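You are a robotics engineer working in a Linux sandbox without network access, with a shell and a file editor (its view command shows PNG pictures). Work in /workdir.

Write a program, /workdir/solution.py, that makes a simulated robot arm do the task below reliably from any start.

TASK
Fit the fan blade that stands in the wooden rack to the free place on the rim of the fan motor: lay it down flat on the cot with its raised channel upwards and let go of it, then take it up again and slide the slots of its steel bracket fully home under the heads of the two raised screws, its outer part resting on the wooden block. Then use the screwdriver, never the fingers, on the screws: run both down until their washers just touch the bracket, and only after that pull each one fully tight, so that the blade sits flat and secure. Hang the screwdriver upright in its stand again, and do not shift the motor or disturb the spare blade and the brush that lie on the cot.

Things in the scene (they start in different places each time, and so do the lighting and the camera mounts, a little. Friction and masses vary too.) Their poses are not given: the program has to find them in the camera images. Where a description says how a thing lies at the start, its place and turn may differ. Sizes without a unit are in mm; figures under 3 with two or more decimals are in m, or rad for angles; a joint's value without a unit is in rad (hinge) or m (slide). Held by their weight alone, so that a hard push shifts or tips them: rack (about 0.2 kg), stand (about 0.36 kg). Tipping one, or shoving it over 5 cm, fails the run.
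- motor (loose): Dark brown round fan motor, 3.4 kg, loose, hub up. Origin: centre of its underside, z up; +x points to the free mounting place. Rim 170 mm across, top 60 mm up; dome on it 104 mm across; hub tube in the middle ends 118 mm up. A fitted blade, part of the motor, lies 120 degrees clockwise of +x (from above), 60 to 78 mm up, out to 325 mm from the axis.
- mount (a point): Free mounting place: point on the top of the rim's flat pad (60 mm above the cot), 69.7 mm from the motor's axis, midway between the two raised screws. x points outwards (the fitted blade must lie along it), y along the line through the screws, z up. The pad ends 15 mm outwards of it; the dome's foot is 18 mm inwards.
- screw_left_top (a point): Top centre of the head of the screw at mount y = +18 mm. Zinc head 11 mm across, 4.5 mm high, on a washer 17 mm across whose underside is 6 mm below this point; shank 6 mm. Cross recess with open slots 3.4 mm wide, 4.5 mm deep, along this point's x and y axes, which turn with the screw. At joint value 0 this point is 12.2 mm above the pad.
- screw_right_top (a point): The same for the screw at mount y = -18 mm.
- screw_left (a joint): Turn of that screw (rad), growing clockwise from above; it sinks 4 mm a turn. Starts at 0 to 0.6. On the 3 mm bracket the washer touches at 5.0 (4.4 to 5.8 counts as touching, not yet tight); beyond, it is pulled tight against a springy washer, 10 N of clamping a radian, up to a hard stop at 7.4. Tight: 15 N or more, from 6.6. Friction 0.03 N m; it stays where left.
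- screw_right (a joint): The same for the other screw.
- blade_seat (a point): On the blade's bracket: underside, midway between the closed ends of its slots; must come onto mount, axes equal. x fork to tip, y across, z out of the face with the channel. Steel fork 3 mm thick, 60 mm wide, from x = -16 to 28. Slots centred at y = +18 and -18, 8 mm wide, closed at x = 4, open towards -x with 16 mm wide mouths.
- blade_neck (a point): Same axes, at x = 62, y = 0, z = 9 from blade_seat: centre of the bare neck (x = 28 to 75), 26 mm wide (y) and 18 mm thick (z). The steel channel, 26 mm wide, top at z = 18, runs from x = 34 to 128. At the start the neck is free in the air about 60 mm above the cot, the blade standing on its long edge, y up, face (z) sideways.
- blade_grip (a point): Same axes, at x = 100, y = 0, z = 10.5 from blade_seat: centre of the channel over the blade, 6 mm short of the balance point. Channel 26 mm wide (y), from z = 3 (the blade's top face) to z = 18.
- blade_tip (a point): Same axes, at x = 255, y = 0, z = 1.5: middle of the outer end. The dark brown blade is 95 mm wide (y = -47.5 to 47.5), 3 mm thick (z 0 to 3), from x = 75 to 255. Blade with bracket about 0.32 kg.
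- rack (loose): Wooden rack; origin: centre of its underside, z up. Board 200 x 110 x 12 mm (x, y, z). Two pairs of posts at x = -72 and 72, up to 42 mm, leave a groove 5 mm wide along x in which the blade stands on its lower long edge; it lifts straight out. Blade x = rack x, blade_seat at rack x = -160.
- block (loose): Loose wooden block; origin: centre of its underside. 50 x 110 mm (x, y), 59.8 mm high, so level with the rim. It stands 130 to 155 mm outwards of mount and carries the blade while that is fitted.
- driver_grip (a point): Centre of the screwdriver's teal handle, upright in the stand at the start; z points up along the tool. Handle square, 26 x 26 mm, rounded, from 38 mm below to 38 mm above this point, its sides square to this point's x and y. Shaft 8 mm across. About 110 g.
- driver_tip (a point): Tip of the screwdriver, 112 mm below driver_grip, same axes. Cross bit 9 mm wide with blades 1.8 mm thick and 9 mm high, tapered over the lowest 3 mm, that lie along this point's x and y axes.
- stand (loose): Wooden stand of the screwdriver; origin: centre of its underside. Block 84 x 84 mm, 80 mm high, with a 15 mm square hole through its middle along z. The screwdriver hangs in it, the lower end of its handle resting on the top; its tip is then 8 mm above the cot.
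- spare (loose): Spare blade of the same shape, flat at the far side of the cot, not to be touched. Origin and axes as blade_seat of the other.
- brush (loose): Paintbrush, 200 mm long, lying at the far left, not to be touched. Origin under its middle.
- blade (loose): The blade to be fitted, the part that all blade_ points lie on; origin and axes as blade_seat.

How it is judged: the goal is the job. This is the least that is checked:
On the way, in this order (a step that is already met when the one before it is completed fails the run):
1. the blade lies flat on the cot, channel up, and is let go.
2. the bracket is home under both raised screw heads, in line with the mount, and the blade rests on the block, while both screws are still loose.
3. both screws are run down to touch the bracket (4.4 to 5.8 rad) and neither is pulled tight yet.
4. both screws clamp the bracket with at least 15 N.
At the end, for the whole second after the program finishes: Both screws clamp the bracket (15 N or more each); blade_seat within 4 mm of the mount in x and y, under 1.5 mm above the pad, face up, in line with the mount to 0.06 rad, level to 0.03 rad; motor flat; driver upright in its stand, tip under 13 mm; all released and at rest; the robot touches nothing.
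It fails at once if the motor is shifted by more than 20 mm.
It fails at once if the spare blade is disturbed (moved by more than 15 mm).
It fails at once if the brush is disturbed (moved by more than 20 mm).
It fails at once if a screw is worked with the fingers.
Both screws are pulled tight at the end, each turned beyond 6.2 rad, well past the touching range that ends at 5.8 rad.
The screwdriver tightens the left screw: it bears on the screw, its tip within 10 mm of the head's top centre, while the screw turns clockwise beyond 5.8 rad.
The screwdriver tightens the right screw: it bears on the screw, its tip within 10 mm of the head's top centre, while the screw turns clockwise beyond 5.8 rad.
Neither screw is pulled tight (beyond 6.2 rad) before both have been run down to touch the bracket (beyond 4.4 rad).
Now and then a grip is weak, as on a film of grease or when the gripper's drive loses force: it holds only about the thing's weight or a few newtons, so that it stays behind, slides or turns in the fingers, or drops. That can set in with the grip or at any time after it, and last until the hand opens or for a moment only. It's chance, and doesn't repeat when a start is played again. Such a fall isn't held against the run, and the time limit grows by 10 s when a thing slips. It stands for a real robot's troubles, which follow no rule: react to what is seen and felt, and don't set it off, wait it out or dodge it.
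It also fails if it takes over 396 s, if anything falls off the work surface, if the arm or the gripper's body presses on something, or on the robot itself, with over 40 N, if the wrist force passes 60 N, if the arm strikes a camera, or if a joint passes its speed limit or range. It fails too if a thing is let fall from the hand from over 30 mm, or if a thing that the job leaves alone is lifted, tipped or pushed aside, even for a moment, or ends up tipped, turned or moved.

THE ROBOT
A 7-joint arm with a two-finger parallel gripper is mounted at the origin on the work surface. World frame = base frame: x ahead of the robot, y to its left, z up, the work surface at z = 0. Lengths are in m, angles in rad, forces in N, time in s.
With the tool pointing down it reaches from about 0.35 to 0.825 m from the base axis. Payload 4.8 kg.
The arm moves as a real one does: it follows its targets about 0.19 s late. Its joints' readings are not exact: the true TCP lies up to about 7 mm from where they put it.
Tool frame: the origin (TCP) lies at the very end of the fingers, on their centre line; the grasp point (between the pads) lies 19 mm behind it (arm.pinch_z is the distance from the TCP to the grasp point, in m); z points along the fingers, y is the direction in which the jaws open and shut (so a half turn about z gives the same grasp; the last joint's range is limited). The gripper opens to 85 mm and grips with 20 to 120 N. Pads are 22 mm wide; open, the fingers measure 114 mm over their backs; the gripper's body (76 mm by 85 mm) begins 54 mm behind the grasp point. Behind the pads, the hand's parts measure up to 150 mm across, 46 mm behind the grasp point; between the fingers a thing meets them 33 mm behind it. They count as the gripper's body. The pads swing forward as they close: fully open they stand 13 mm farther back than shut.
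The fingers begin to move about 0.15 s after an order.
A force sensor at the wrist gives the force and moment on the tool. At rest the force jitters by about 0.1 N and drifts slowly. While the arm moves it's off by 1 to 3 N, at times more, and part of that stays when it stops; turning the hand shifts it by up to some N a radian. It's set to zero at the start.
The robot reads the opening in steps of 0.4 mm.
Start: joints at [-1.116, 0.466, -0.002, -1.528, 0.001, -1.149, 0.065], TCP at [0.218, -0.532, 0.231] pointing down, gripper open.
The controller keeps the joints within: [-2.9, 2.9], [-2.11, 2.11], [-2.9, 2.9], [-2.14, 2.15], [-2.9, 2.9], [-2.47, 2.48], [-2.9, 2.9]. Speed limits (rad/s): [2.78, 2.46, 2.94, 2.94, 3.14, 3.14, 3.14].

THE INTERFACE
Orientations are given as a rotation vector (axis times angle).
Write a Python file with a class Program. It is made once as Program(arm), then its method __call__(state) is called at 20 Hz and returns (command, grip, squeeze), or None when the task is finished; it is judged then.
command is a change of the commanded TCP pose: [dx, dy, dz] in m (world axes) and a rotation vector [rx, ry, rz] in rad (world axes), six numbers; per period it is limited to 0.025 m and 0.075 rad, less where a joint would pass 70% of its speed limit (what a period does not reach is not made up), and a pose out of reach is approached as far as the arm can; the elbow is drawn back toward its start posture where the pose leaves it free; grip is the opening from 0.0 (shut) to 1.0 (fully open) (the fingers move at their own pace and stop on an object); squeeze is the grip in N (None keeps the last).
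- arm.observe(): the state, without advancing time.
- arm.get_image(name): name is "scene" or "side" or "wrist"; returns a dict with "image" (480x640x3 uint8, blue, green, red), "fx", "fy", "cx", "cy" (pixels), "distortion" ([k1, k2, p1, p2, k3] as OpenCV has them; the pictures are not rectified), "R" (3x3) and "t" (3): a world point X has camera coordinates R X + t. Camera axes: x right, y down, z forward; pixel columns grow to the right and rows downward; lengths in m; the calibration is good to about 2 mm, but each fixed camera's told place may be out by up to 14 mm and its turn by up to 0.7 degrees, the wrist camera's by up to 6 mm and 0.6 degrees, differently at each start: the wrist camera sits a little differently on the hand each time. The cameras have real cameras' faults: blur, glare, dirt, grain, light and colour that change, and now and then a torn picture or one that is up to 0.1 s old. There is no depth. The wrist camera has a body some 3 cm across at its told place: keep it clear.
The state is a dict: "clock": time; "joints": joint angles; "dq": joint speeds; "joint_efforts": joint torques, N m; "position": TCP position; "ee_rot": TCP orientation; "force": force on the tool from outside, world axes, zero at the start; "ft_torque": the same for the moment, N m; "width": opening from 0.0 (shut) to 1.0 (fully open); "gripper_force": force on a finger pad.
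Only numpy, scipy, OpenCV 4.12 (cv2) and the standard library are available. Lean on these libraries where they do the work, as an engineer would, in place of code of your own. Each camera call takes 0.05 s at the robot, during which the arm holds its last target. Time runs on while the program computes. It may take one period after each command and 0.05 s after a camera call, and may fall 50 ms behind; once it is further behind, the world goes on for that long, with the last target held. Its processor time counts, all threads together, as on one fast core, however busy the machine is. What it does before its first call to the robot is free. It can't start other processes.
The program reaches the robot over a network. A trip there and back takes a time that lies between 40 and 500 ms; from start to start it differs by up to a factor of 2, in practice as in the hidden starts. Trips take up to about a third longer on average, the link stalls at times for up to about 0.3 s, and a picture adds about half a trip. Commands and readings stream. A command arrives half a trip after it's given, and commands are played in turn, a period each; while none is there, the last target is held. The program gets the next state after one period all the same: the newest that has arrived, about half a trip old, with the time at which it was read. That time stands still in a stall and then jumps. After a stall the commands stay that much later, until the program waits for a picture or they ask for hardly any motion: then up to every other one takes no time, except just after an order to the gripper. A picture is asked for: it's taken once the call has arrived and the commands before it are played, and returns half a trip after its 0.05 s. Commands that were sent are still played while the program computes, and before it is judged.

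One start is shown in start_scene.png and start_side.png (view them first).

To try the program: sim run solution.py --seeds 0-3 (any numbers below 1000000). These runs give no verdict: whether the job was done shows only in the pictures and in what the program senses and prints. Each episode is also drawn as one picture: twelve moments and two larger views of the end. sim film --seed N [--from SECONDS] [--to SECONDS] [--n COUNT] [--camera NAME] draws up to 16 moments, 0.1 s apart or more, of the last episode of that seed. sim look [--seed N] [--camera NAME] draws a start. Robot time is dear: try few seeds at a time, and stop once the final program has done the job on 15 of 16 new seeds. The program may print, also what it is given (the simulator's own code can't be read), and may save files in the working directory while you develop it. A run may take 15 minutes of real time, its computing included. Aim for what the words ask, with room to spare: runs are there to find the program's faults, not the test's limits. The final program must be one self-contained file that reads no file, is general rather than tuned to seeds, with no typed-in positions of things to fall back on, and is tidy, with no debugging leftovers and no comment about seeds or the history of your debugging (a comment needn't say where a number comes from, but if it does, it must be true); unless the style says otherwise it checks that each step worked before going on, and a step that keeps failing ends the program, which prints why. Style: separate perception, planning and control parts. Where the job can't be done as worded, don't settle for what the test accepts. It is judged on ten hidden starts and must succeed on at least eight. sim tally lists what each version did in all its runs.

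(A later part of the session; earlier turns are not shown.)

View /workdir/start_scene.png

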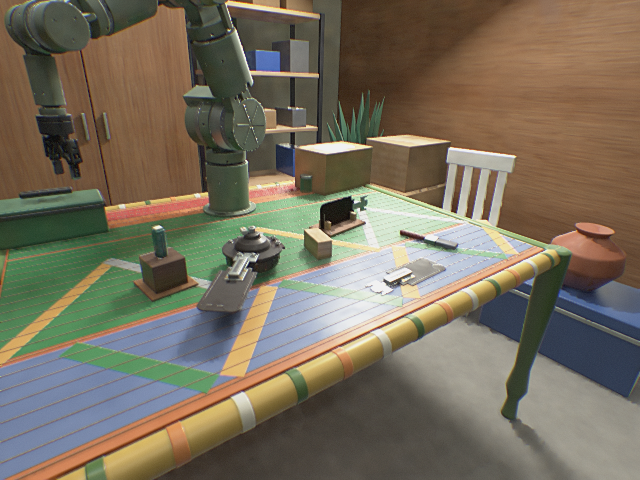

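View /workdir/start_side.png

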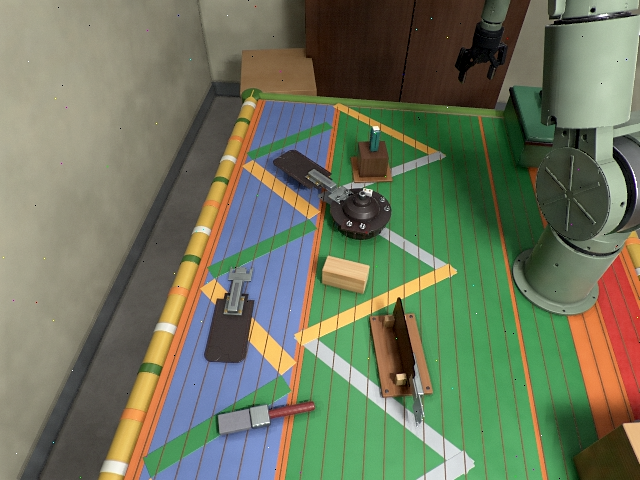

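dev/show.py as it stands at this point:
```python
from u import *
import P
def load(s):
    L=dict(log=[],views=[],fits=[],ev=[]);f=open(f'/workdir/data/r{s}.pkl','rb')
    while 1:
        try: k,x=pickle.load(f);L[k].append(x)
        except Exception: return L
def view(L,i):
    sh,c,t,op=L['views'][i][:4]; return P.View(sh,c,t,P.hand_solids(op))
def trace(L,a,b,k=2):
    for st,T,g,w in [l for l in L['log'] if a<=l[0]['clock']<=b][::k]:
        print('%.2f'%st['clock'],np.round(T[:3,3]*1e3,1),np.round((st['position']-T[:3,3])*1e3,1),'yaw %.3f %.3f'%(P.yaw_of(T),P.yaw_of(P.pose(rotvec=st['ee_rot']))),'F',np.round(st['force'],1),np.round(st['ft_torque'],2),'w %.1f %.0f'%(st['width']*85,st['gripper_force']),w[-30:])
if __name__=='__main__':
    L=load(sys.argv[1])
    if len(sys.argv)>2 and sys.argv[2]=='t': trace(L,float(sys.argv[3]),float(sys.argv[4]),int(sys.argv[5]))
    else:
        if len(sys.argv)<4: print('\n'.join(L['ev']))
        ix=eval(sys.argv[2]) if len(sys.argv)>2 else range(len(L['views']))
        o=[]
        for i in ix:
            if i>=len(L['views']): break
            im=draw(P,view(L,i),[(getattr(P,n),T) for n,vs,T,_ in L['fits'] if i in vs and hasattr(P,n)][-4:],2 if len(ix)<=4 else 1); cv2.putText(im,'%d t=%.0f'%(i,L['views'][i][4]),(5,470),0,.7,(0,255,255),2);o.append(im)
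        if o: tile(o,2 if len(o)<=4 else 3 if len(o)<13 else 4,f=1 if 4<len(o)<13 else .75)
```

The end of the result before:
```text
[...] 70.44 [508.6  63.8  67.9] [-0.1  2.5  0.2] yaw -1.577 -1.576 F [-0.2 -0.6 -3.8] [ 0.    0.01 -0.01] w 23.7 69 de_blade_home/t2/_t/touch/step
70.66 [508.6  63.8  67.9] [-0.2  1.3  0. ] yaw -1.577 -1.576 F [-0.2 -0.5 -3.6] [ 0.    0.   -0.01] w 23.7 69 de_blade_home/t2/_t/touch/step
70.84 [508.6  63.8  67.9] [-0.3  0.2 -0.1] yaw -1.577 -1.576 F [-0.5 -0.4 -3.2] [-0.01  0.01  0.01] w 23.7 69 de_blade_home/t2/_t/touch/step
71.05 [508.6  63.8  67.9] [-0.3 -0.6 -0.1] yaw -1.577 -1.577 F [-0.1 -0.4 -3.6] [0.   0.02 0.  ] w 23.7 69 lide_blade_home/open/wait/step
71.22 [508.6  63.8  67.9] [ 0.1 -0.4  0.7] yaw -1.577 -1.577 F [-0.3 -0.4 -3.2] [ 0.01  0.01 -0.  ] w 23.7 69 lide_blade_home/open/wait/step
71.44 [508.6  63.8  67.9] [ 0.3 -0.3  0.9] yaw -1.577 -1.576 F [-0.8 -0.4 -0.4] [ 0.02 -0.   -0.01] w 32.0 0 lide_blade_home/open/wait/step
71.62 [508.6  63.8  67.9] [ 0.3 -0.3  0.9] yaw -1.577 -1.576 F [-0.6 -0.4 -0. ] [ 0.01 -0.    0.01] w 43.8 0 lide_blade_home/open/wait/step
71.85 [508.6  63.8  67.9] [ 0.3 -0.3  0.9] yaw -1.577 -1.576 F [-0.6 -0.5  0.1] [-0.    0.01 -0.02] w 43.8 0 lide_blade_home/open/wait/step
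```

```bash
cd /workdir/dev && python3 show.py j9 t 104.5 112 4 | cut -c1-170; echo;  python3 show.py j9 t 140.5 148.5 4 | cut -c1-170; python3 show.py j9 '[9,16,17,23]' x
```

View /workdir/pics/a.png

```text
104.53 [510.6  83.3  69.6] [ 0.4 -0.3  1.2] yaw -1.584 -1.584 F [-0.3 -0.6 -3.4] [-0.  0. -0.] w 23.7 69 slide_blade_home/_t/touch/step
104.70 [510.6  83.3  69.4] [ 0.6 -0.7  1.5] yaw -1.584 -1.583 F [-0.3 -0.2 -3.2] [-0.02 -0.    0.01] w 23.7 69 slide_blade_home/_t/touch/step
104.93 [510.6  83.3  69.2] [ 0.7 -0.2  1.6] yaw -1.584 -1.583 F [ 0.3 -0.1 -3.5] [ 0.   -0.05 -0.01] w 23.7 69 slide_blade_home/_t/touch/step
105.14 [510.6  83.3  69. ] [-0.  -0.5  1.4] yaw -1.584 -1.584 F [-0.2 -0.2 -3.5] [-0.01 -0.01  0.01] w 23.7 69 slide_blade_home/_t/touch/step
105.35 [510.6  83.3  68.8] [-0.  -0.6  1.6] yaw -1.584 -1.584 F [-0.4 -0.3 -3.7] [-0.01 -0.01  0.01] w 23.7 69 slide_blade_home/_t/touch/step
105.53 [510.6  83.3  68.6] [ 0.1 -0.7  1.4] yaw -1.584 -1.584 F [ 0.3 -0.  -3.4] [-0.   -0.02  0.  ] w 23.7 69 slide_blade_home/_t/touch/step
105.75 [510.6  83.3  68.4] [-0.1 -0.2  0.9] yaw -1.584 -1.583 F [-0.3 -0.2 -3.5] [-0.01  0.   -0.  ] w 23.7 69 slide_blade_home/_t/touch/step
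105.92 [510.6  83.3  68.2] [-0.1 -0.3  1.1] yaw -1.584 -1.584 F [-0.6 -0.2 -3.3] [-0.01 -0.   -0.01] w 23.7 69 slide_blade_home/_t/touch/step
106.15 [510.6  83.3  68. ] [ 0.4 -0.3  1.3] yaw -1.584 -1.584 F [-0.2 -0.2 -3.3] [-0.02 -0.01  0.  ] w 23.7 69 slide_blade_home/_t/touch/step
106.33 [510.6  83.3  67.8] [ 0.4 -0.3  1.5] yaw -1.584 -1.584 F [-0.4 -0.2 -3.3] [-0.01  0.    0.01] w 23.7 69 slide_blade_home/_t/touch/step
106.53 [510.6  83.3  67.6] [ 0.4 -0.4  1.5] yaw -1.584 -1.584 F [-0.4 -0.2 -3.1] [-0.    0.02 -0.01] w 23.7 69 slide_blade_home/_t/touch/step
106.75 [510.6  83.3  67.4] [ 0.5 -0.5  1.1] yaw -1.584 -1.585 F [-0.3 -0.2 -3.6] [-0.    0.01  0.02] w 23.7 69 slide_blade_home/_t/touch/step
106.94 [510.6  83.3  67.2] [ 0.2 -0.1  1.1] yaw -1.584 -1.584 F [-0.   0.1 -2.4] [ 0.   -0.12  0.01] w 23.7 69 slide_blade_home/_t/touch/step
107.12 [510.6  83.3  69.9] [-0.3 -0.2 -1.8] yaw -1.584 -1.584 F [0.5 0.2 1.6] [ 0.11 -0.39  0.03] w 23.7 69 ade/slide_blade_home/move/step
107.35 [510.6  83.3  71.7] [ 0.  -0.3 -3.6] yaw -1.584 -1.584 F [-1.   0.8  0.6] [ 0.11 -0.04  0.03] w 23.7 69 ade_home/move/settle/wait/step
107.49 [510.6  83.3  71.7] [ 0.1 -0.5 -3.6] yaw -1.584 -1.583 F [-0.8  0.5 -0.5] [ 0.11 -0.08  0.04] w 23.7 69 ade_home/move/settle/wait/step
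107.73 [510.6  83.3  71.7] [-0.5 -0.6 -3.5] yaw -1.584 -1.583 F [ 0.1 -0.1  0.8] [ 0.02 -0.4   0.  ] w 23.7 69 ade_home/move/settle/wait/step
107.95 [510.6  83.3  71.7] [-1.6 -0.7 -1.7] yaw -1.584 -1.584 F [-0.4 -0.5 -3.7] [0.   0.01 0.  ] w 23.7 69 ade_home/move/settle/wait/step
108.11 [510.6  83.3  71.7] [-1.2 -0.6 -0.2] yaw -1.584 -1.584 F [-0.5 -0.6 -3.5] [-0.   -0.01  0.  ] w 23.7 69 ade_home/move/settle/wait/step
108.34 [510.6  83.3  71.7] [-1.3 -0.6  0.1] yaw -1.584 -1.584 F [-0.4 -0.4 -3.6] [-0.    0.01 -0.01] w 23.7 69 it_blade/slide_blade_home/step
108.55 [510.6  82.1  71.3] [-1.3  0.6  0.5] yaw -1.584 -1.584 F [-0.6 -0.3 -3.4] [-0.01  0.01  0.01] w 23.7 69 it_blade/slide_blade_home/step
108.73 [510.6  80.9  70.9] [-1.3  1.8  0.8] yaw -1.584 -1.584 F [-0.3 -0.4 -3.5] [-0.01  0.   -0.  ] w 23.7 69 it_blade/slide_blade_home/step
108.90 [510.6  79.7  70.5] [-0.1  3.3  1.8] yaw -1.584 -1.584 F [-0.4 -0.3 -3.4] [-0.01 -0.01  0.01] w 23.7 69 it_blade/slide_blade_home/step
109.15 [510.6  78.5  70.1] [0.2 3.4 2.2] yaw -1.584 -1.585 F [-0.6 -0.2 -3.4] [-0.01 -0.   -0.01] w 23.7 69 it_blade/slide_blade_home/step
109.34 [510.6  77.3  69.7] [0.4 3.6 2.6] yaw -1.584 -1.585 F [-0.7 -0.5 -3.6] [-0.01  0.    0.01] w 23.7 69 it_blade/slide_blade_home/step
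109.54 [510.6  76.1  69.4] [0.5 4.2 3. ] yaw -1.584 -1.584 F [-0.5 -0.2 -3.6] [ 0.   -0.    0.02] w 23.7 69 it_blade/slide_blade_home/step
109.74 [510.6  74.9  69. ] [1.3 4.3 3.3] yaw -1.584 -1.584 F [-2.3  0.1 -3.2] [ 0.07  0.4  -0.23] w 23.7 69 it_blade/slide_blade_home/step
109.94 [510.6  73.7  68.8] [2.2 4.5 3.5] yaw -1.584 -1.584 F [-3.9  0.7 -2.9] [ 0.14  0.67 -0.39] w 23.7 69 slide_blade_home/_t/touch/step
110.15 [510.6  72.5  68.8] [2.7 4.6 3.4] yaw -1.584 -1.583 F [-3.   1.8 -2.5] [ 0.3   0.55 -0.31] w 23.7 69 slide_blade_home/_t/touch/step
110.35 [510.6  76.4  68.8] [ 1.2 -0.8  2.1] yaw -1.584 -1.582 F [-1.2  6.2 -0.1] [ 0.9   0.15 -0.  ] w 23.7 69 lide_blade_home/open/wait/step
110.53 [510.6  76.4  68.8] [ 1.2 -1.7  1.2] yaw -1.584 -1.582 F [-0.8  7.3  1.1] [1.02 0.06 0.07] w 23.7 69 lide_blade_home/open/wait/step
110.75 [510.6  76.4  68.8] [ 1.3 -3.   1.1] yaw -1.584 -1.581 F [0.1 7.7 1.2] [ 1.04 -0.03  0.14] w 23.7 69 lide_blade_home/open/wait/step
110.95 [510.6  76.4  68.8] [ 1.2 -3.3  1. ] yaw -1.584 -1.582 F [-0.7 -0.4 -0.6] [-0.03  0.01  0.02] w 27.3 0 lide_blade_home/open/wait/step
111.13 [510.6  76.4  68.8] [ 1.2 -3.1  1. ] yaw -1.584 -1.587 F [-0.6  0.1 -0.4] [-0.  0. -0.] w 43.8 0 lide_blade_home/open/wait/step
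111.32 [510.6  76.4  70. ] [ 0.7 -1.5 -0.7] yaw -1.584 -1.585 F [-0.6  0.1 -0.2] [0.   0.01 0.  ] w 43.8 0 e_blade_home/rise_to/move/step
111.53 [510.6  76.4  82.2] [  0.5  -0.5 -13. ] yaw -1.584 -1.583 F [-0.6 -0.1 -0.2] [ 0.  0. -0.] w 43.8 0 e_blade_home/rise_to/move/step
111.71 [510.6  76.4  97.1] [  0.4  -0.4 -28. ] yaw -1.584 -1.583 F [-0.4 -0.  -0.2] [-0.    0.01  0.01] w 43.8 0 e_blade_home/rise_to/move/step
111.93 [510.6  76.4 100. ] [ -2.4  -1.3 -30.5] yaw -1.584 -1.584 F [-0.8  0.  -0.4] [ 0.01 -0.   -0.01] w 43.8 0 e_blade_home/rise_to/move/step

140.53 [513.8  81.5  70.2] [-0.3 -0.4  3.9] yaw -1.595 -1.590 F [-0.6 -0.4 -3.2] [-0.01  0.03  0.01] w 23.7 69 ade_home/move/settle/wait/step
140.75 [513.8  81.5  70.2] [ 0.9 -0.   3.9] yaw -1.595 -1.593 F [-0.5 -0.7 -3.1] [-0.01  0.01 -0.01] w 23.7 69 ade_home/move/settle/wait/step
140.98 [513.8  81.5  70.2] [ 0.6 -0.4  2. ] yaw -1.595 -1.595 F [-0.3 -0.4 -3.6] [0. 0. 0.] w 23.7 69 ade_home/move/settle/wait/step
141.13 [513.8  81.5  70.2] [-0.  -0.6  0.6] yaw -1.595 -1.595 F [-0.4 -0.4 -3.6] [-0.01  0.01 -0.01] w 23.7 69 ade_home/move/settle/wait/step
141.38 [513.8  81.5  70.2] [-0.1 -0.4  0.4] yaw -1.595 -1.595 F [-0.2 -0.2 -3.7] [-0.01 -0.01  0.  ] w 23.7 69 ade_home/move/settle/wait/step
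141.57 [513.8  81.5  70. ] [-0.1 -0.2  0.5] yaw -1.595 -1.595 F [-0.5 -0.6 -3.3] [-0.01 -0.01  0.01] w 23.7 69 slide_blade_home/_t/touch/step
141.78 [513.8  81.5  69.8] [-0.1  0.   0.7] yaw -1.595 -1.595 F [-0.4 -0.4 -3.5] [-0.    0.   -0.02] w 23.7 69 slide_blade_home/_t/touch/step
141.97 [513.8  81.5  69.6] [ 0.1 -0.1  0.9] yaw -1.595 -1.596 F [-0.4 -0.3 -3.9] [-0.02  0.    0.  ] w 23.7 69 slide_blade_home/_t/touch/step
142.18 [513.8  81.5  69.4] [ 0.2 -0.2  1.1] yaw -1.595 -1.596 F [-0.2 -0.3 -3.6] [-0.01  0.    0.  ] w 23.7 69 slide_blade_home/_t/touch/step
142.38 [513.8  81.5  69.2] [ 0.4 -0.   1.2] yaw -1.595 -1.596 F [ 0.2 -0.3 -3.6] [ 0.01 -0.04  0.02] w 23.7 69 slide_blade_home/_t/touch/step
142.57 [513.8  81.5  69. ] [-0.6 -0.1  1. ] yaw -1.595 -1.596 F [-0.3 -0.3 -3.5] [-0.02  0.02 -0.02] w 23.7 69 slide_blade_home/_t/touch/step
142.78 [513.8  81.5  68.8] [-0.4  0.   1.1] yaw -1.595 -1.596 F [-0.1 -0.4 -3.6] [-0.01  0.   -0.01] w 23.7 69 slide_blade_home/_t/touch/step
142.94 [513.8  81.5  68.6] [-0.1 -0.3  1.4] yaw -1.595 -1.595 F [-0.4 -0.2 -3.1] [-0.   -0.   -0.01] w 23.7 69 slide_blade_home/_t/touch/step
143.18 [513.8  81.5  68.4] [ 0.1 -0.2  1.6] yaw -1.595 -1.595 F [-0.3 -0.1 -3.3] [-0.01  0.02  0.  ] w 23.7 69 slide_blade_home/_t/touch/step
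143.34 [513.8  81.5  68.2] [ 0.3 -0.5  1.8] yaw -1.595 -1.596 F [-0.5 -0.2 -3.5] [-0.01  0.01  0.01] w 23.7 69 slide_blade_home/_t/touch/step
143.57 [513.8  81.5  68. ] [ 0.2 -0.4  1.3] yaw -1.595 -1.596 F [-0.3 -0.5 -0.9] [-0.03 -0.13  0.  ] w 23.7 69 slide_blade_home/_t/touch/step
143.78 [513.8  81.5  70.9] [ 0.3 -0.7 -1.8] yaw -1.595 -1.595 F [-1.4  0.3  3. ] [ 0.06 -0.06  0.04] w 23.7 70 ade/slide_blade_home/move/step
143.97 [513.8  81.5  72.6] [ 0.4 -0.7 -3.6] yaw -1.595 -1.595 F [-1.5 -0.3  2.2] [-0.02 -0.04 -0.01] w 23.7 70 ade_home/move/settle/wait/step
144.18 [513.8  81.5  72.6] [ 0.4 -0.7 -3.6] yaw -1.595 -1.595 F [-1.4 -0.4  2.3] [-0.04 -0.06 -0.01] w 23.7 70 ade_home/move/settle/wait/step
144.38 [513.8  81.5  72.6] [-0.5 -0.8 -3.5] yaw -1.595 -1.595 F [ 0.9 -0.9  1.9] [-0.01 -0.48 -0.  ] w 23.7 70 ade_home/move/settle/wait/step
144.57 [513.8  81.5  72.6] [-1.2 -0.9 -1.5] yaw -1.595 -1.595 F [-0.4 -0.4 -3.6] [-0.01  0.01 -0.01] w 23.7 69 ade_home/move/settle/wait/step
144.78 [513.8  81.5  72.6] [-0.8 -0.7  0.1] yaw -1.595 -1.596 F [-0.4 -0.4 -3.4] [-0.01 -0.01  0.  ] w 23.7 69 ade_home/move/settle/wait/step
144.97 [513.8  81.5  72.6] [-0.9 -0.7  0.2] yaw -1.595 -1.596 F [-0.2 -0.4 -3.4] [-0.01  0.01  0.  ] w 23.7 69 it_blade/slide_blade_home/step
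145.17 [513.8  80.3  72.3] [-1.   0.5  0.6] yaw -1.595 -1.596 F [-0.2 -0.3 -3.5] [-0.02  0.   -0.01] w 23.7 69 it_blade/slide_blade_home/step
145.38 [513.8  79.1  71.9] [-0.9  1.6  1. ] yaw -1.595 -1.596 F [-0.3 -0.3 -3.4] [-0.    0.01 -0.  ] w 23.7 69 it_blade/slide_blade_home/step
145.57 [513.8  77.9  71.5] [-0.8  2.5  1.5] yaw -1.595 -1.595 F [-0.2 -0.5 -3.5] [ 0.01 -0.   -0.  ] w 23.7 69 it_blade/slide_blade_home/step
145.78 [513.7  76.7  71.1] [-0.6  3.1  1.8] yaw -1.595 -1.594 F [-0.2 -0.2 -3.3] [-0.    0.01 -0.01] w 23.7 69 it_blade/slide_blade_home/step
145.96 [513.7  75.5  70.7] [-0.4  2.8  2.2] yaw -1.595 -1.594 F [-0.4 -0.2 -3.3] [-0.01 -0.01  0.01] w 23.7 69 it_blade/slide_blade_home/step
146.17 [513.7  74.3  70.3] [-0.2  2.8  2.5] yaw -1.595 -1.594 F [-1.3 -0.7 -3. ] [-0.05  0.21 -0.09] w 23.7 69 it_blade/slide_blade_home/step
146.37 [513.7  73.1  69.9] [1.1 3.1 2.9] yaw -1.595 -1.594 F [-2.8  0.4 -2.5] [ 0.01  0.48 -0.27] w 23.7 69 it_blade/slide_blade_home/step
146.57 [513.6  71.9  69.7] [1.9 3.4 3.1] yaw -1.595 -1.594 F [-4.1  1.5 -1.9] [ 0.23  0.77 -0.43] w 23.7 69 slide_blade_home/_t/touch/step
146.77 [513.7  74.4  69.7] [ 2.7 -0.1  3.1] yaw -1.595 -1.593 F [-3.5  4.8 -1.8] [ 0.8   0.65 -0.39] w 23.7 69 e_home/_t/touch/fall_back/step
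146.95 [513.7  74.4  69.7] [ 3.2 -1.2  3. ] yaw -1.595 -1.593 F [-3.5  3.5 -1.2] [ 0.44  0.65 -0.34] w 23.7 69 lide_blade_home/open/wait/step
147.17 [513.7  74.4  69.7] [ 2.5 -2.4  1.7] yaw -1.595 -1.592 F [-0.7  7.   0.6] [0.99 0.12 0.03] w 23.7 69 lide_blade_home/open/wait/step
147.38 [513.7  74.4  69.7] [ 2.4 -2.5  1.5] yaw -1.595 -1.593 F [-0.4  0.3 -0.5] [ 0.01  0.01 -0.01] w 34.5 0 lide_blade_home/open/wait/step
147.57 [513.7  74.4  69.7] [ 2.2 -2.6  1.3] yaw -1.595 -1.596 F [-0.5 -0.3 -0.3] [-0.01  0.01  0.  ] w 43.8 0 lide_blade_home/open/wait/step
147.77 [513.7  74.4  69.8] [ 1.4 -1.4  0.8] yaw -1.595 -1.595 F [-0.4 -0.3 -0.5] [ 0.01  0.01 -0.01] w 43.8 0 e_blade_home/rise_to/move/step
147.98 [513.7  74.4  75.1] [ 0.4 -0.3 -4.9] yaw -1.595 -1.595 F [-0.7 -0.6 -0.5] [0.01 0.02 0.  ] w 43.8 0 e_blade_home/rise_to/move/step
148.18 [513.7  74.4  91.1] [  0.4  -0.1 -20.9] yaw -1.595 -1.595 F [-0.6 -0.6 -0.5] [-0.01 -0.01 -0.  ] w 43.8 0 e_blade_home/rise_to/move/step
148.38 [513.7  74.4  99.6] [ -0.6  -0.2 -29.4] yaw -1.595 -1.595 F [-0.4 -0.9 -0.3] [-0.01 -0.01 -0.01] w 43.8 0 e_blade_home/rise_to/move/step
```

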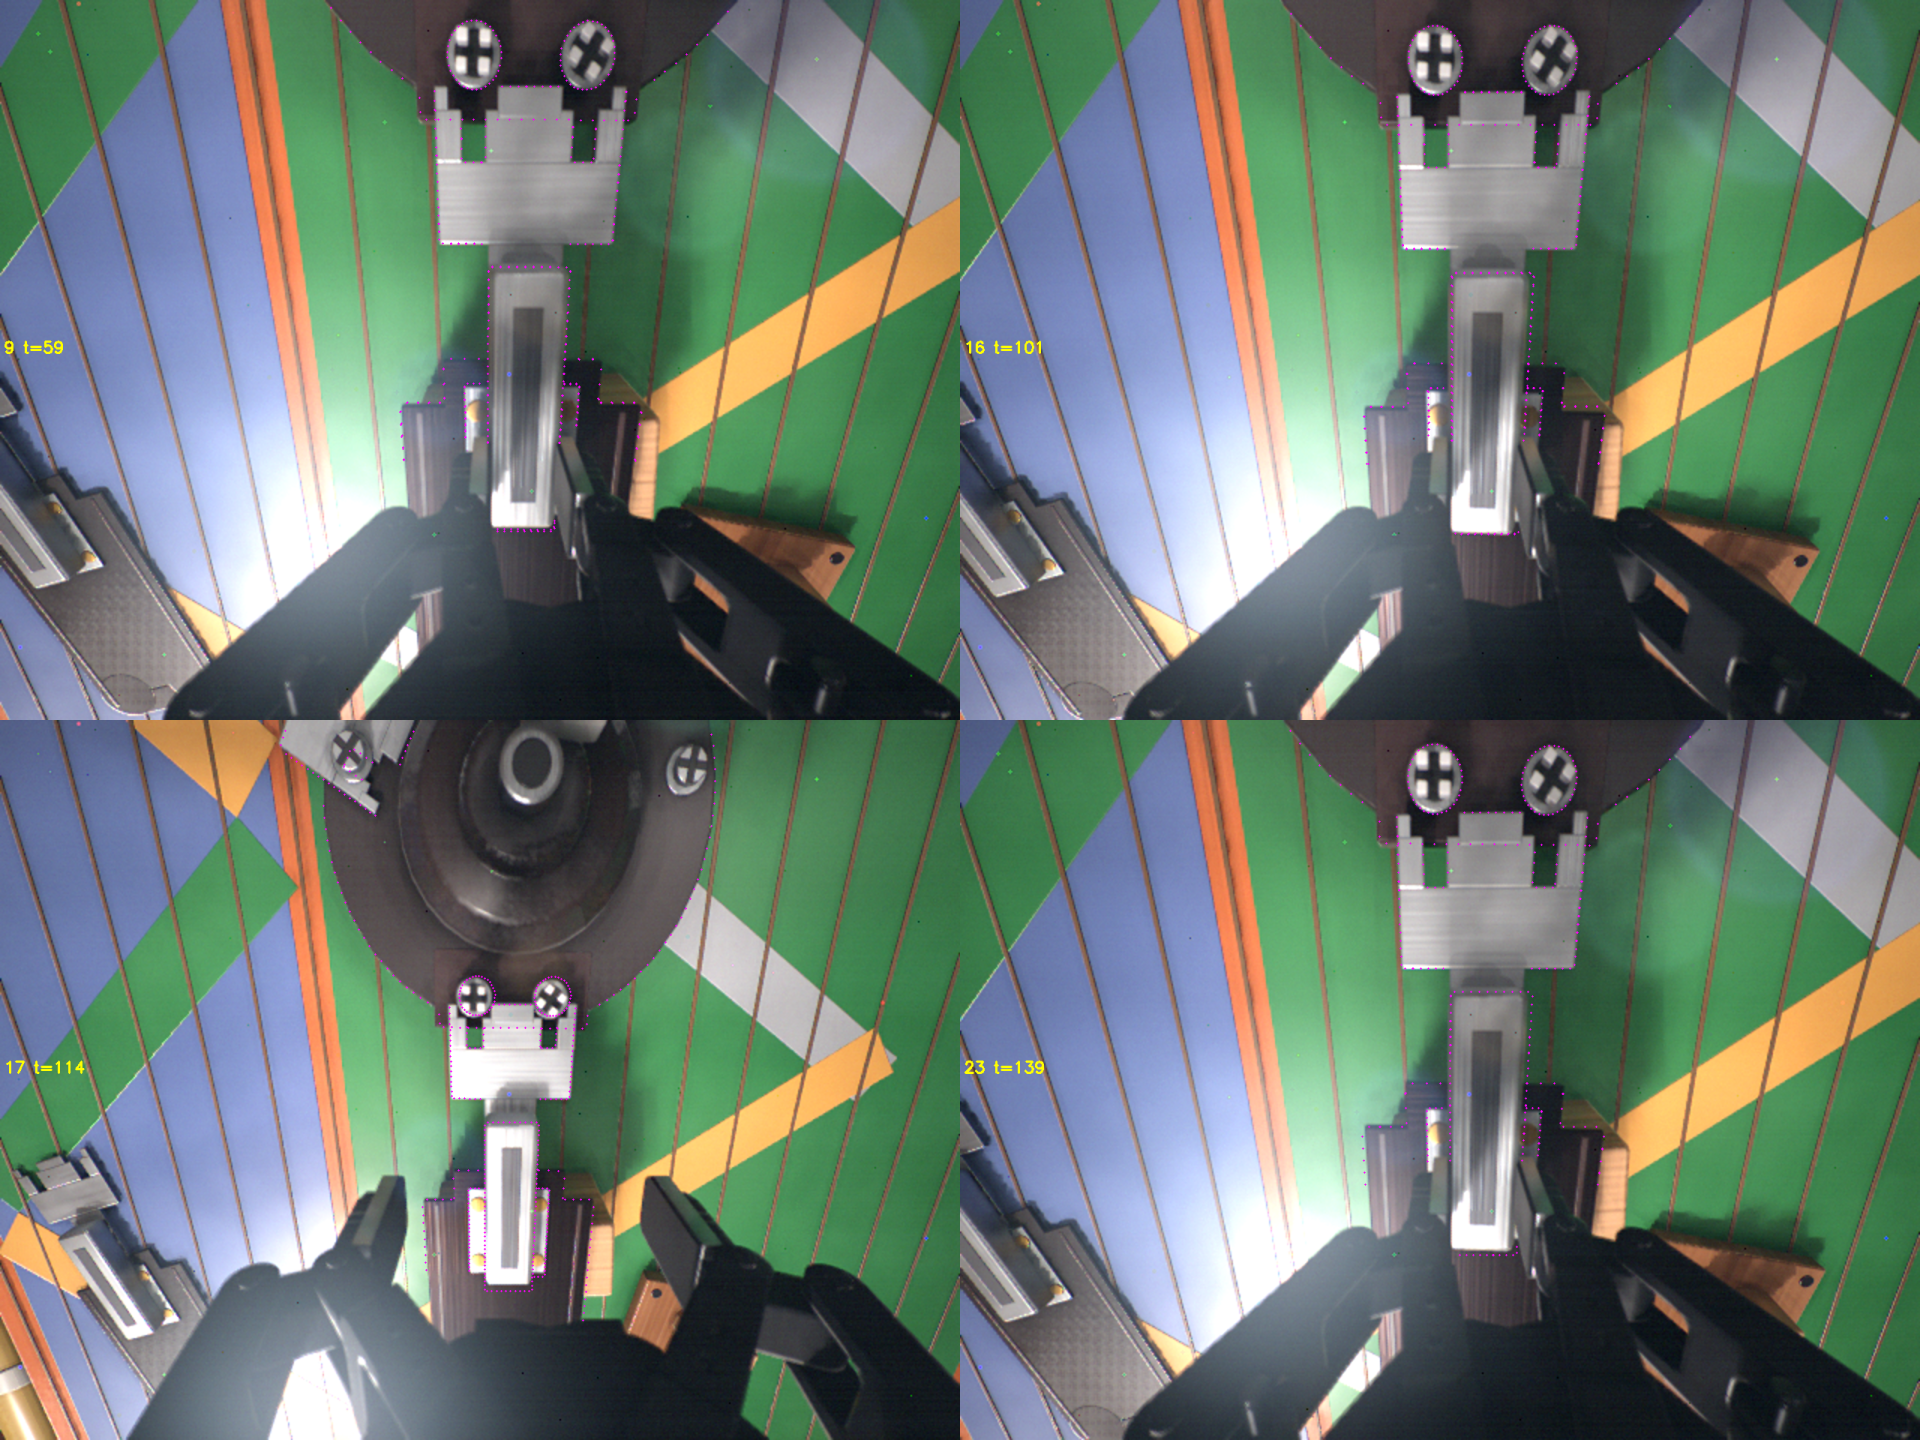

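```bash
cd /workdir/dev && cat > sl.py <<'E'
from show import *
import matplotlib
E
python3 -c "import matplotlib" ; cat > sl.py <<'E'
from show import *
for s in sys.argv[1:]:
    L=load(s); R=[l for l in L['log'] if 'slide_blade_home' in l[3] or 'push_blade' in l[3] or 'offer' in l[3]]
    i0=next((i for i,l in enumerate(R) if 'touch' in l[3]),None)
    if i0 is None: continue
    i1=next(i for i in range(i0,len(R)) if 'touch' not in R[i][3])
    i2=next((i for i in range(i1,len(R)) if 'open' in R[i][3]),len(R)-1)
    C=R[i1-1][1]; ax=C[:3,0]; ay=C[:3,1]
    print('==',s,'t',R[i1][0]['clock'],'pos',C[:3,3].round(3),'dir',ax.round(2))
    rows=R[i1:i2+10:6]
    f=lambda n,g: print('%5s'%n,' '.join('%5.1f'%g(l) for l in rows))
    f('cx',lambda l:(l[1][:3,3]-C[:3,3])@ax*1e3);f('x',lambda l:(l[0]['position']-C[:3,3])@ax*1e3);f('y',lambda l:(l[0]['position']-C[:3,3])@ay*1e3)
    f('cz',lambda l:(l[1][2,3]-C[2,3])*1e3);f('z',lambda l:(l[0]['position'][2]-C[2,3])*1e3);f('Fz',lambda l:l[0]['force'][2]+3.3);f('Fx',lambda l:l[0]['force']@ax)
E
python3 sl.py e1 e2 f4 f5 g6 g7 h8 h9 i8 i9 i10 j9 j10
```

```text
== e1 t 62.35 pos [0.579 0.131 0.068] dir [-0.06 -1.    0.  ]
   cx   0.0   0.0   0.0   0.0   1.2   3.0   4.8   6.6   8.4  10.2  12.0  13.8  15.6  17.4  19.2  21.0  21.0  21.0  21.6  22.2  22.8  23.4  24.0  24.6  25.2  25.8  26.4  27.0  27.6  26.9  26.9
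    x   0.5   0.4   0.2   0.2   0.2   0.2   1.8   3.6   5.5   7.4   9.2  10.9  12.6  14.1  16.2  18.0  19.9  21.4  21.4  21.5  22.2  22.7  23.4  23.9  24.4  25.2  25.7  26.3  26.7  27.0  27.1
    y  -0.2  -0.3  -0.4  -0.9  -0.7  -0.7  -0.4  -0.1   0.3   0.6   0.7  -0.0  -0.1  -0.1  -0.2  -0.2  -0.2  -0.2  -0.2  -0.2  -0.2  -0.2  -0.2  -0.2  -0.2  -0.2  -0.2  -0.2  -0.2  -0.3  -0.3
   cz   0.0   0.5   0.5   0.5   0.5   0.5   0.5   0.5   0.5   0.5   0.5   0.5   0.5   0.5   0.5   0.5   0.5   0.5   0.5   0.5   0.5   0.5   0.5   0.5   0.5   0.5   0.5   0.5   0.5   0.5   0.5
    z  -0.0  -0.1   0.4   1.2   1.1   1.2   1.2   1.2   1.2   1.2   1.2   1.2   1.2   1.2   1.2   1.2   1.2   1.2   1.2   1.2   1.2   1.2   1.2   1.2   1.2   1.2   1.2   1.2   1.2   1.2   1.2
   Fz   5.0  11.2   0.1  -0.0  -0.1   0.2   0.0   0.4   0.4   0.3   0.0   0.4   0.2  -0.0   0.4   0.1   0.2   0.2   0.0   0.1   0.3   0.6   0.2   0.2   0.5   0.2   0.2   0.3   0.5   0.8   1.0
   Fx   0.3   0.5   0.2   0.3   0.0   0.1   0.2   0.4   0.2   0.2   0.0   0.1   0.4   0.0   0.2   0.0   0.0   0.3   0.5   0.3  -0.1   0.1   0.3   0.2   0.4   0.4   0.4   0.1  -2.2  -6.3  -6.7
== e2 t 66.3667 pos [0.604 0.049 0.068] dir [-0.34 -0.94  0.  ]
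   cx   0.0   0.0   0.0   0.0   0.3   2.1   3.9   5.7   7.5   9.3  11.1  12.9  14.7  16.5  18.3  20.1  21.0  21.0  21.0  21.6  22.2  22.8  23.4  24.0  24.6  25.2  25.8  26.4  27.0  27.6  26.4
    x   0.4   0.4   0.4   0.0   0.0   0.1   0.3   1.7   3.2   5.7   6.8   8.8  10.5  11.9  13.9  15.9  17.6  19.3  21.0  21.3  21.4  21.7  22.3  23.0  23.6  24.1  24.7  25.3  25.9  26.4  26.6
    y  -0.3  -0.3  -0.4  -0.6  -0.9  -0.8  -0.4   0.0   0.3   0.9   0.0  -0.2  -0.2  -0.2  -0.2  -0.2  -0.2  -0.2  -0.2  -0.2  -0.2  -0.1  -0.4  -0.3  -0.2  -0.1  -0.4  -0.3  -0.2  -0.2  -0.3
   cz   0.0   0.5   0.5   0.5   0.5   0.5   0.5   0.5   0.5   0.5   0.5   0.5   0.5   0.5   0.5   0.5   0.5   0.5   0.5   0.5   0.5   0.5   0.5   0.5   0.5   0.5   0.5   0.5   0.5   0.5   0.5
    z  -0.0  -0.2  -0.2   0.6   1.1   1.1   1.2   1.2   1.2   1.2   1.2   1.2   1.2   1.2   1.2   1.2   1.2   1.2   1.2   1.2   1.1   1.0   1.5   1.3   1.0   0.9   1.5   1.3   1.1   0.9   1.5
   Fz   2.7   8.8  12.5   0.4   0.4   0.3   0.5   0.4   0.3   0.6   0.4   0.6   0.5   0.7   0.5   0.8   0.5   0.5   0.6   1.0   0.8   1.0   0.6   0.7   0.8   0.8   0.8   0.8   0.9   1.4   0.9
   Fx   0.6   0.9   0.8   0.1   0.1   0.1   0.2   0.1   0.0   0.3   0.1   0.3   0.4  -0.0   0.1   0.4   0.4   0.1   0.0   0.3   0.0   0.1   0.2   0.0   0.2   0.1   0.1  -0.0  -0.1  -3.3  -6.3
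== f4 t 96.825 pos [0.606 0.045 0.067] dir [-0.31 -0.95 -0.  ]
   cx  -0.0  -0.0  -0.0  -0.0   0.3   2.1   3.9   5.7   7.5   9.3  11.1  12.9  14.7  16.5  18.3  20.1  21.0  21.0  21.0  21.6  22.2  22.8  23.4  24.0  24.6  25.2  25.8  26.4  27.0  27.6  26.6  26.6
    x   0.4   0.4   0.3  -0.0   0.0   0.1   0.4   1.9   3.0   5.7   7.0   8.8  10.2  12.4  14.0  15.8  17.6  19.5  21.1  21.5  21.0  21.9  22.3  23.0  23.7  24.4  24.8  25.3  26.0  26.4  26.7  27.3
    y  -0.3  -0.3  -0.4  -0.9  -1.0  -0.8  -0.4  -0.1   0.1   0.7   0.2  -0.2  -0.2  -0.3  -0.3  -0.3  -0.3  -0.3  -0.3  -0.3  -0.1  -0.2  -0.7  -0.6  -0.4  -0.2  -0.5  -0.6  -0.4  -0.5  -0.5  -0.3
   cz   0.0   0.5   0.5   0.5   0.5   0.5   0.5   0.5   0.5   0.5   0.5   0.5   0.5   0.5   0.5   0.5   0.5   0.5   0.5   0.5   0.5   0.5   0.5   0.5   0.5   0.5   0.5   0.5   0.5   0.5   0.5   0.5
    z  -0.0  -0.3  -0.2   1.0   1.1   1.2   1.2   1.2   1.2   1.2   1.2   1.2   1.2   1.2   1.2   1.2   1.2   1.2   1.2   1.2   1.1   1.0   1.4   1.4   1.2   1.0   1.0   1.5   1.3   1.1   1.0   0.9
   Fz   1.7   5.6   2.4  -0.1  -0.1   0.3   0.0   0.2  -0.1  -0.2   0.1  -0.2  -0.2  -0.1   0.1   0.0   0.1  -0.1   0.1   0.0  -0.2  -0.1  -0.2  -0.2  -0.4  -0.1  -0.3  -0.2  -0.4   0.3   0.8   1.2
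   Fx  -0.2  -0.1  -0.1  -0.5  -0.3  -0.1  -0.4  -0.7  -0.5  -0.7  -0.9  -0.6  -0.3  -0.4  -0.5  -0.3  -0.2  -0.3  -0.8  -0.5  -0.4  -0.6  -0.7  -0.9  -0.6  -0.9  -0.5  -0.4  -0.9  -3.1  -7.4  -8.6
== f5 t 68.175 pos [0.543 0.073 0.067] dir [-0.18 -0.98  0.  ]
   cx   0.0   0.0   0.0   0.0   0.9   2.7   4.5   6.3   8.1   9.9  11.7  13.5  15.3  17.1  18.9  20.7  21.0  21.0  21.5  22.1  22.7  23.3  23.9  24.5  25.1  25.7  26.3  26.9  27.5  26.5
    x   0.4   0.4   0.3   0.1   0.2   0.3   0.8   3.0   4.8   6.5   8.3  10.0  11.7  13.6  15.3  17.0  18.9  20.8  21.4  21.4  22.0  22.5  23.1  23.6  24.4  25.0  25.6  26.1  26.5  26.6
    y  -0.2  -0.3  -0.4  -1.0  -0.9  -0.4  -0.3   0.1   0.4   0.7   0.1  -0.1  -0.2  -0.2  -0.2  -0.2  -0.2  -0.2  -0.2  -0.2  -0.1  -0.3  -0.3  -0.2  -0.1  -0.1  -0.1  -0.3  -0.3  -0.2
   cz   0.0   0.5   0.5   0.5   0.5   0.5   0.5   0.5   0.5   0.5   0.5   0.5   0.5   0.5   0.5   0.5   0.5   0.5   0.5   0.5   0.5   0.5   0.5   0.5   0.5   0.5   0.5   0.5   0.5   0.5
    z  -0.1  -0.2   0.1   1.1   1.1   1.2   1.2   1.2   1.2   1.2   1.2   1.2   1.2   1.2   1.2   1.2   1.2   1.2   1.2   1.1   1.0   1.4   1.4   1.3   1.1   1.0   1.1   1.4   1.3   1.2
   Fz   2.2   9.4   0.4  -0.2  -0.4  -0.4  -0.4  -0.1  -0.3  -0.1  -0.5  -0.5  -0.4  -0.3  -0.3  -0.3  -0.4  -0.3  -0.5  -0.3  -0.4  -0.7  -0.5  -0.3  -0.6  -0.5  -0.3  -0.4   0.3   0.7
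   Fx   0.4   0.3   0.2   0.1   0.2   0.0   0.2  -0.2   0.0  -0.3   0.0   0.2   0.1   0.2  -0.0  -0.1   0.2   0.1   0.1  -0.1  -0.0  -0.1  -0.1  -0.2  -0.1  -0.2  -0.2  -0.1  -4.9  -7.7
== g6 t 70.4833 pos [0.65  0.029 0.068] dir [-0.37 -0.93 -0.  ]
   cx  -0.0  -0.0  -0.0  -0.0  -0.0   1.8   3.6   5.4   7.2   9.0  10.8  12.6  14.4  16.2  18.0  19.8  21.0  21.0  21.0  21.4  22.0  22.6  23.2  23.8  24.4  25.0  25.6  26.2  26.8  27.4  28.0  27.0  27.0
    x   0.4   0.3   0.3   0.0  -0.0   0.1   0.1   1.1   2.9   5.0   6.6   8.1   9.8  11.7  13.4  15.1  16.9  19.0  20.3  21.3  21.3  21.7  22.2  22.8  23.5  24.1  24.6  25.3  25.9  26.5  26.8  27.1  27.3
    y  -0.3  -0.4  -0.5  -0.7  -0.9  -0.8  -0.8  -0.1   0.3   0.8   0.0  -0.2  -0.2  -0.2  -0.2  -0.2  -0.2  -0.2  -0.2  -0.2  -0.1  -0.1  -0.3  -0.2  -0.1  -0.0  -0.3  -0.2  -0.1  -0.1  -0.3  -0.3  -0.1
   cz   0.0   0.5   0.5   0.5   0.5   0.5   0.5   0.5   0.5   0.5   0.5   0.5   0.5   0.5   0.5   0.5   0.5   0.5   0.5   0.5   0.5   0.5   0.5   0.5   0.5   0.5   0.5   0.5   0.5   0.5   0.5   0.5   0.5
    z  -0.0  -0.1  -0.2   0.6   1.1   1.1   1.2   1.1   1.2   1.2   1.2   1.2   1.2   1.2   1.2   1.2   1.2   1.2   1.2   1.2   1.1   0.9   1.5   1.3   1.0   0.9   1.5   1.2   1.0   1.1   1.5   1.3   1.0
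   Fz   2.2   7.7  12.5  -0.1   0.1   0.1   0.1   0.2  -0.1   0.1  -0.1   0.0  -0.3  -0.2  -0.1  -0.3  -0.1  -0.1  -0.5  -0.3  -0.4  -0.1  -0.1  -0.2  -0.4  -0.4   0.1   0.1   0.0   0.1  -0.1   0.9   1.4
   Fx   0.3   0.9   0.9   0.2   0.0  -0.0   0.2   0.1  -0.1  -0.6   0.1  -0.2  -0.0   0.0  -0.3  -0.1   0.2  -0.1   0.1  -0.1   0.0  -0.3  -0.1   0.0   0.1   0.0   0.2  -0.1   0.2   0.1  -1.6  -5.5  -6.8
== g7 t 66.9167 pos [0.583 0.146 0.067] dir [-0.26 -0.97  0.  ]
   cx   0.0  -0.0  -0.0  -0.0   1.2   3.0   4.8   6.6   8.4  10.2  12.0  13.8  15.6  17.4  19.2  21.0  21.0  21.0  21.6  22.2  22.8  23.4  24.0  24.6  25.2  25.8  26.4  27.0  27.6  26.7  26.7
    x   0.4   0.4   0.1  -0.0   0.1   0.2   2.0   4.2   6.2   7.8   9.3  11.1  12.7  14.5  16.4  18.3  20.0  21.4  21.2  21.6  22.1  22.8  23.6  24.1  24.6  24.9  25.4  26.0  26.5  26.7  27.2
    y  -0.3  -0.4  -0.5  -0.9  -0.8  -0.7  -0.3   0.2   0.7   0.2  -0.1  -0.3  -0.3  -0.3  -0.3  -0.3  -0.3  -0.3  -0.3  -0.1  -0.3  -0.4  -0.2  -0.4  -0.5  -0.1  -0.3  -0.1  -0.2  -0.4  -0.4
   cz   0.0   0.5   0.5   0.5   0.5   0.5   0.5   0.5   0.5   0.5   0.5   0.5   0.5   0.5   0.5   0.5   0.5   0.5   0.5   0.5   0.5   0.5   0.5   0.5   0.5   0.5   0.5   0.5   0.5   0.5   0.5
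    z  -0.0  -0.1   0.5   1.2   1.1   1.2   1.2   1.2   1.2   1.2   1.2   1.2   1.2   1.2   1.2   1.2   1.2   1.2   1.1   1.0   1.2   1.4   1.1   0.9   1.5   1.2   1.0   1.0   1.4   1.2   1.0
   Fz   2.1  10.6   0.0   0.1  -0.1  -0.3  -0.2  -0.0  -0.1  -0.3  -0.3  -0.5  -0.3  -0.4   0.1  -0.1   0.4   0.0  -0.3   0.0  -0.3  -0.3  -0.2  -0.4  -0.3  -0.3  -0.2  -0.2   0.2   0.7   0.6
   Fx   0.8   1.3   0.6   0.6   0.5   0.8   0.3   0.1   0.6   0.5   0.5   0.5   0.2   0.2   0.2   0.2   0.5   0.4   0.5   0.5   0.6   0.4   0.2  -0.0   0.2   0.5   0.5   0.5  -1.1  -5.0  -5.5
== i9 t 184.925 pos [0.505 0.085 0.067] dir [-0. -1.  0.]
   cx   0.0  -0.0  -0.0  -0.0   1.8   3.6   5.4   7.2   9.0  10.8  12.6  14.4  16.2  18.0  19.8  21.0  21.0  21.4  22.0  22.6  23.2  23.8  24.4  25.0  25.6  26.2  26.8  27.4  26.5
    x   0.4   0.4   0.3   0.2   0.3   0.7   2.4   4.4   5.9   8.1   9.9  11.5  13.3  15.1  16.9  18.8  20.5  21.4  21.4  22.0  22.6  23.2  23.7  24.3  25.0  25.6  26.2  26.5  26.8
    y  -0.2  -0.2  -0.5  -1.0  -0.8  -0.3  -0.1   0.2   0.3   0.6   0.8   0.1  -0.1  -0.1  -0.1  -0.1  -0.1  -0.1  -0.1  -0.1  -0.1  -0.1  -0.1  -0.1  -0.1  -0.1  -0.1  -0.1  -0.0
   cz   0.0   0.5   0.5   0.5   0.5   0.5   0.5   0.5   0.5   0.5   0.5   0.5   0.5   0.5   0.5   0.5   0.5   0.5   0.5   0.5   0.5   0.5   0.5   0.5   0.5   0.5   0.5   0.5   0.5
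    z  -0.0  -0.1   0.4   1.2   1.1   1.2   1.2   1.2   1.2   1.2   1.2   1.2   1.2   1.2   1.2   1.2   1.2   1.2   1.2   1.2   1.2   1.2   1.2   1.2   1.2   1.2   1.2   1.2   1.1
   Fz   3.5  12.2  -0.1   0.0  -0.5  -0.1  -0.2  -0.3  -0.1  -0.0   0.1  -0.3   0.1  -0.2   0.3   0.3   0.1   0.3   0.2   0.3   0.5  -0.1   0.3   0.2   0.3   0.2  -0.1   0.6   0.9
   Fx   0.2  -0.4   0.3   0.1   0.3   0.3   0.1   0.2   0.1   0.0   0.1   0.3   0.6   0.4   0.4   0.4  -0.1   0.3   0.2   0.3  -0.3   0.2   0.2   0.1   0.4   0.3  -0.5  -3.9  -7.1
== i10 t 163.1417 pos [0.674 0.045 0.067] dir [-0.45 -0.89 -0.  ]
   cx  -0.0   0.0   0.0   0.0   0.6   2.4   4.2   6.0   7.8   0.7   0.7
    x   0.6   0.6   0.6   0.6   0.7   0.6   0.6   0.6   0.6   1.0   2.3
    y  -0.1  -0.1  -0.1  -0.1  -0.1  -0.1  -0.1  -0.1  -0.1  -0.2  -0.5
   cz   0.0   0.5   0.5   0.5   0.5   0.5   0.5   0.5   0.5   0.5   0.5
    z  -0.0  -0.0  -0.0  -0.0  -0.0  -0.0  -0.0  -0.0  -0.2  -0.1  -0.1
   Fz  20.9  20.8  20.9  20.8  20.7  20.8  21.0  20.9  54.2  45.3  42.5
   Fx   0.4   0.3   0.6   0.3   0.3   0.2   0.4   0.4  -1.2 -10.5  -9.5
== j9 t 65.7333 pos [0.509 0.085 0.067] dir [-0.01 -1.    0.  ]
   cx   0.0   0.0   0.0   0.0   0.3   2.1   3.9   5.7   7.5   9.3  11.1  12.9  14.7  16.5  18.3  20.1  21.0  21.0  21.0
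    x   0.4   0.4   0.2   0.4   0.5   0.4   1.1   2.6   4.8   6.5   8.4   9.9  11.8  13.5  15.4  17.2  19.0  20.8  21.6
    y  -0.1  -0.2  -1.1  -0.4   0.0  -0.0  -0.2  -0.6   0.7  -0.0  -0.4  -0.4  -0.3  -0.1   0.0   0.1   0.2   0.3   0.2
   cz   0.2   3.5   3.5   3.5   3.4   2.8   2.2   1.7   1.1   0.6   0.6   0.6   0.6   0.6   0.6   0.6   0.6   0.6   0.6
    z  -0.0  -0.1   1.5   4.2   4.2   4.1   4.0   3.9   3.0   2.5   2.2   1.9   1.6   1.3   1.1   0.9   0.7   0.5   0.7
   Fz   2.6  10.9   0.1  -0.4  -0.1  -0.2  -0.1   0.0  -0.7  -0.1  -0.1  -0.3   0.0  -0.2  -0.1  -0.3  -0.2   0.1  -0.0
   Fx   0.5   0.3   0.5   0.5   0.7   0.5   0.5   0.3   0.4   0.3   0.2   0.3   0.3   0.3   0.5   0.7   0.2   0.4   0.4
== j10 t 111.9917 pos [0.674 0.046 0.067] dir [-0.45 -0.89 -0.  ]
   cx  -0.0  -0.0  -0.0  -0.0  -0.0   1.8   3.6   5.4   7.2   9.0  10.8  12.6  14.4  16.2  18.0  19.8  21.0  21.0  21.0  21.0
    x   0.4   0.3   0.2  -0.4  -0.0   0.0   0.5   2.5   3.6   6.1   6.8   8.7  10.5  12.5  13.9  15.8  17.7  19.5  21.0  21.2
    y  -0.4  -0.4  -0.5  -1.3  -0.8  -0.8   0.0   0.5   0.6  -0.1  -0.2  -0.3  -0.2  -0.3  -0.3  -0.3  -0.3  -0.3  -0.3  -0.3
   cz   0.2   3.5   3.5   3.5   3.5   2.9   2.3   1.8   1.2   0.6   0.6   0.6   0.6   0.6   0.6   0.6   0.6   0.6   0.6   0.6
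    z  -0.0  -0.2   0.0   4.0   4.5   4.3   3.5   3.8   3.2   2.4   2.1   1.6   1.3   1.3   1.3   1.3   1.3   1.3   1.3   1.3
   Fz   2.8   7.6   1.8   0.7   0.4   0.4   0.2   0.7   1.2   0.2   0.6   0.2   0.5   0.8   1.0   0.8   0.6   0.8   1.0   0.8
   Fx  -0.0   0.5   0.1  -0.3  -0.2  -0.1   0.2  -0.1  -3.4  -0.4  -0.1   0.0   0.0  -0.2  -0.4  -0.0  -0.4  -0.2  -0.4  -0.3
Traceback (most recent call last):
  File "<string>", line 1, in <module>
    import matplotlib
ModuleNotFoundError: No module named 'matplotlib'
```

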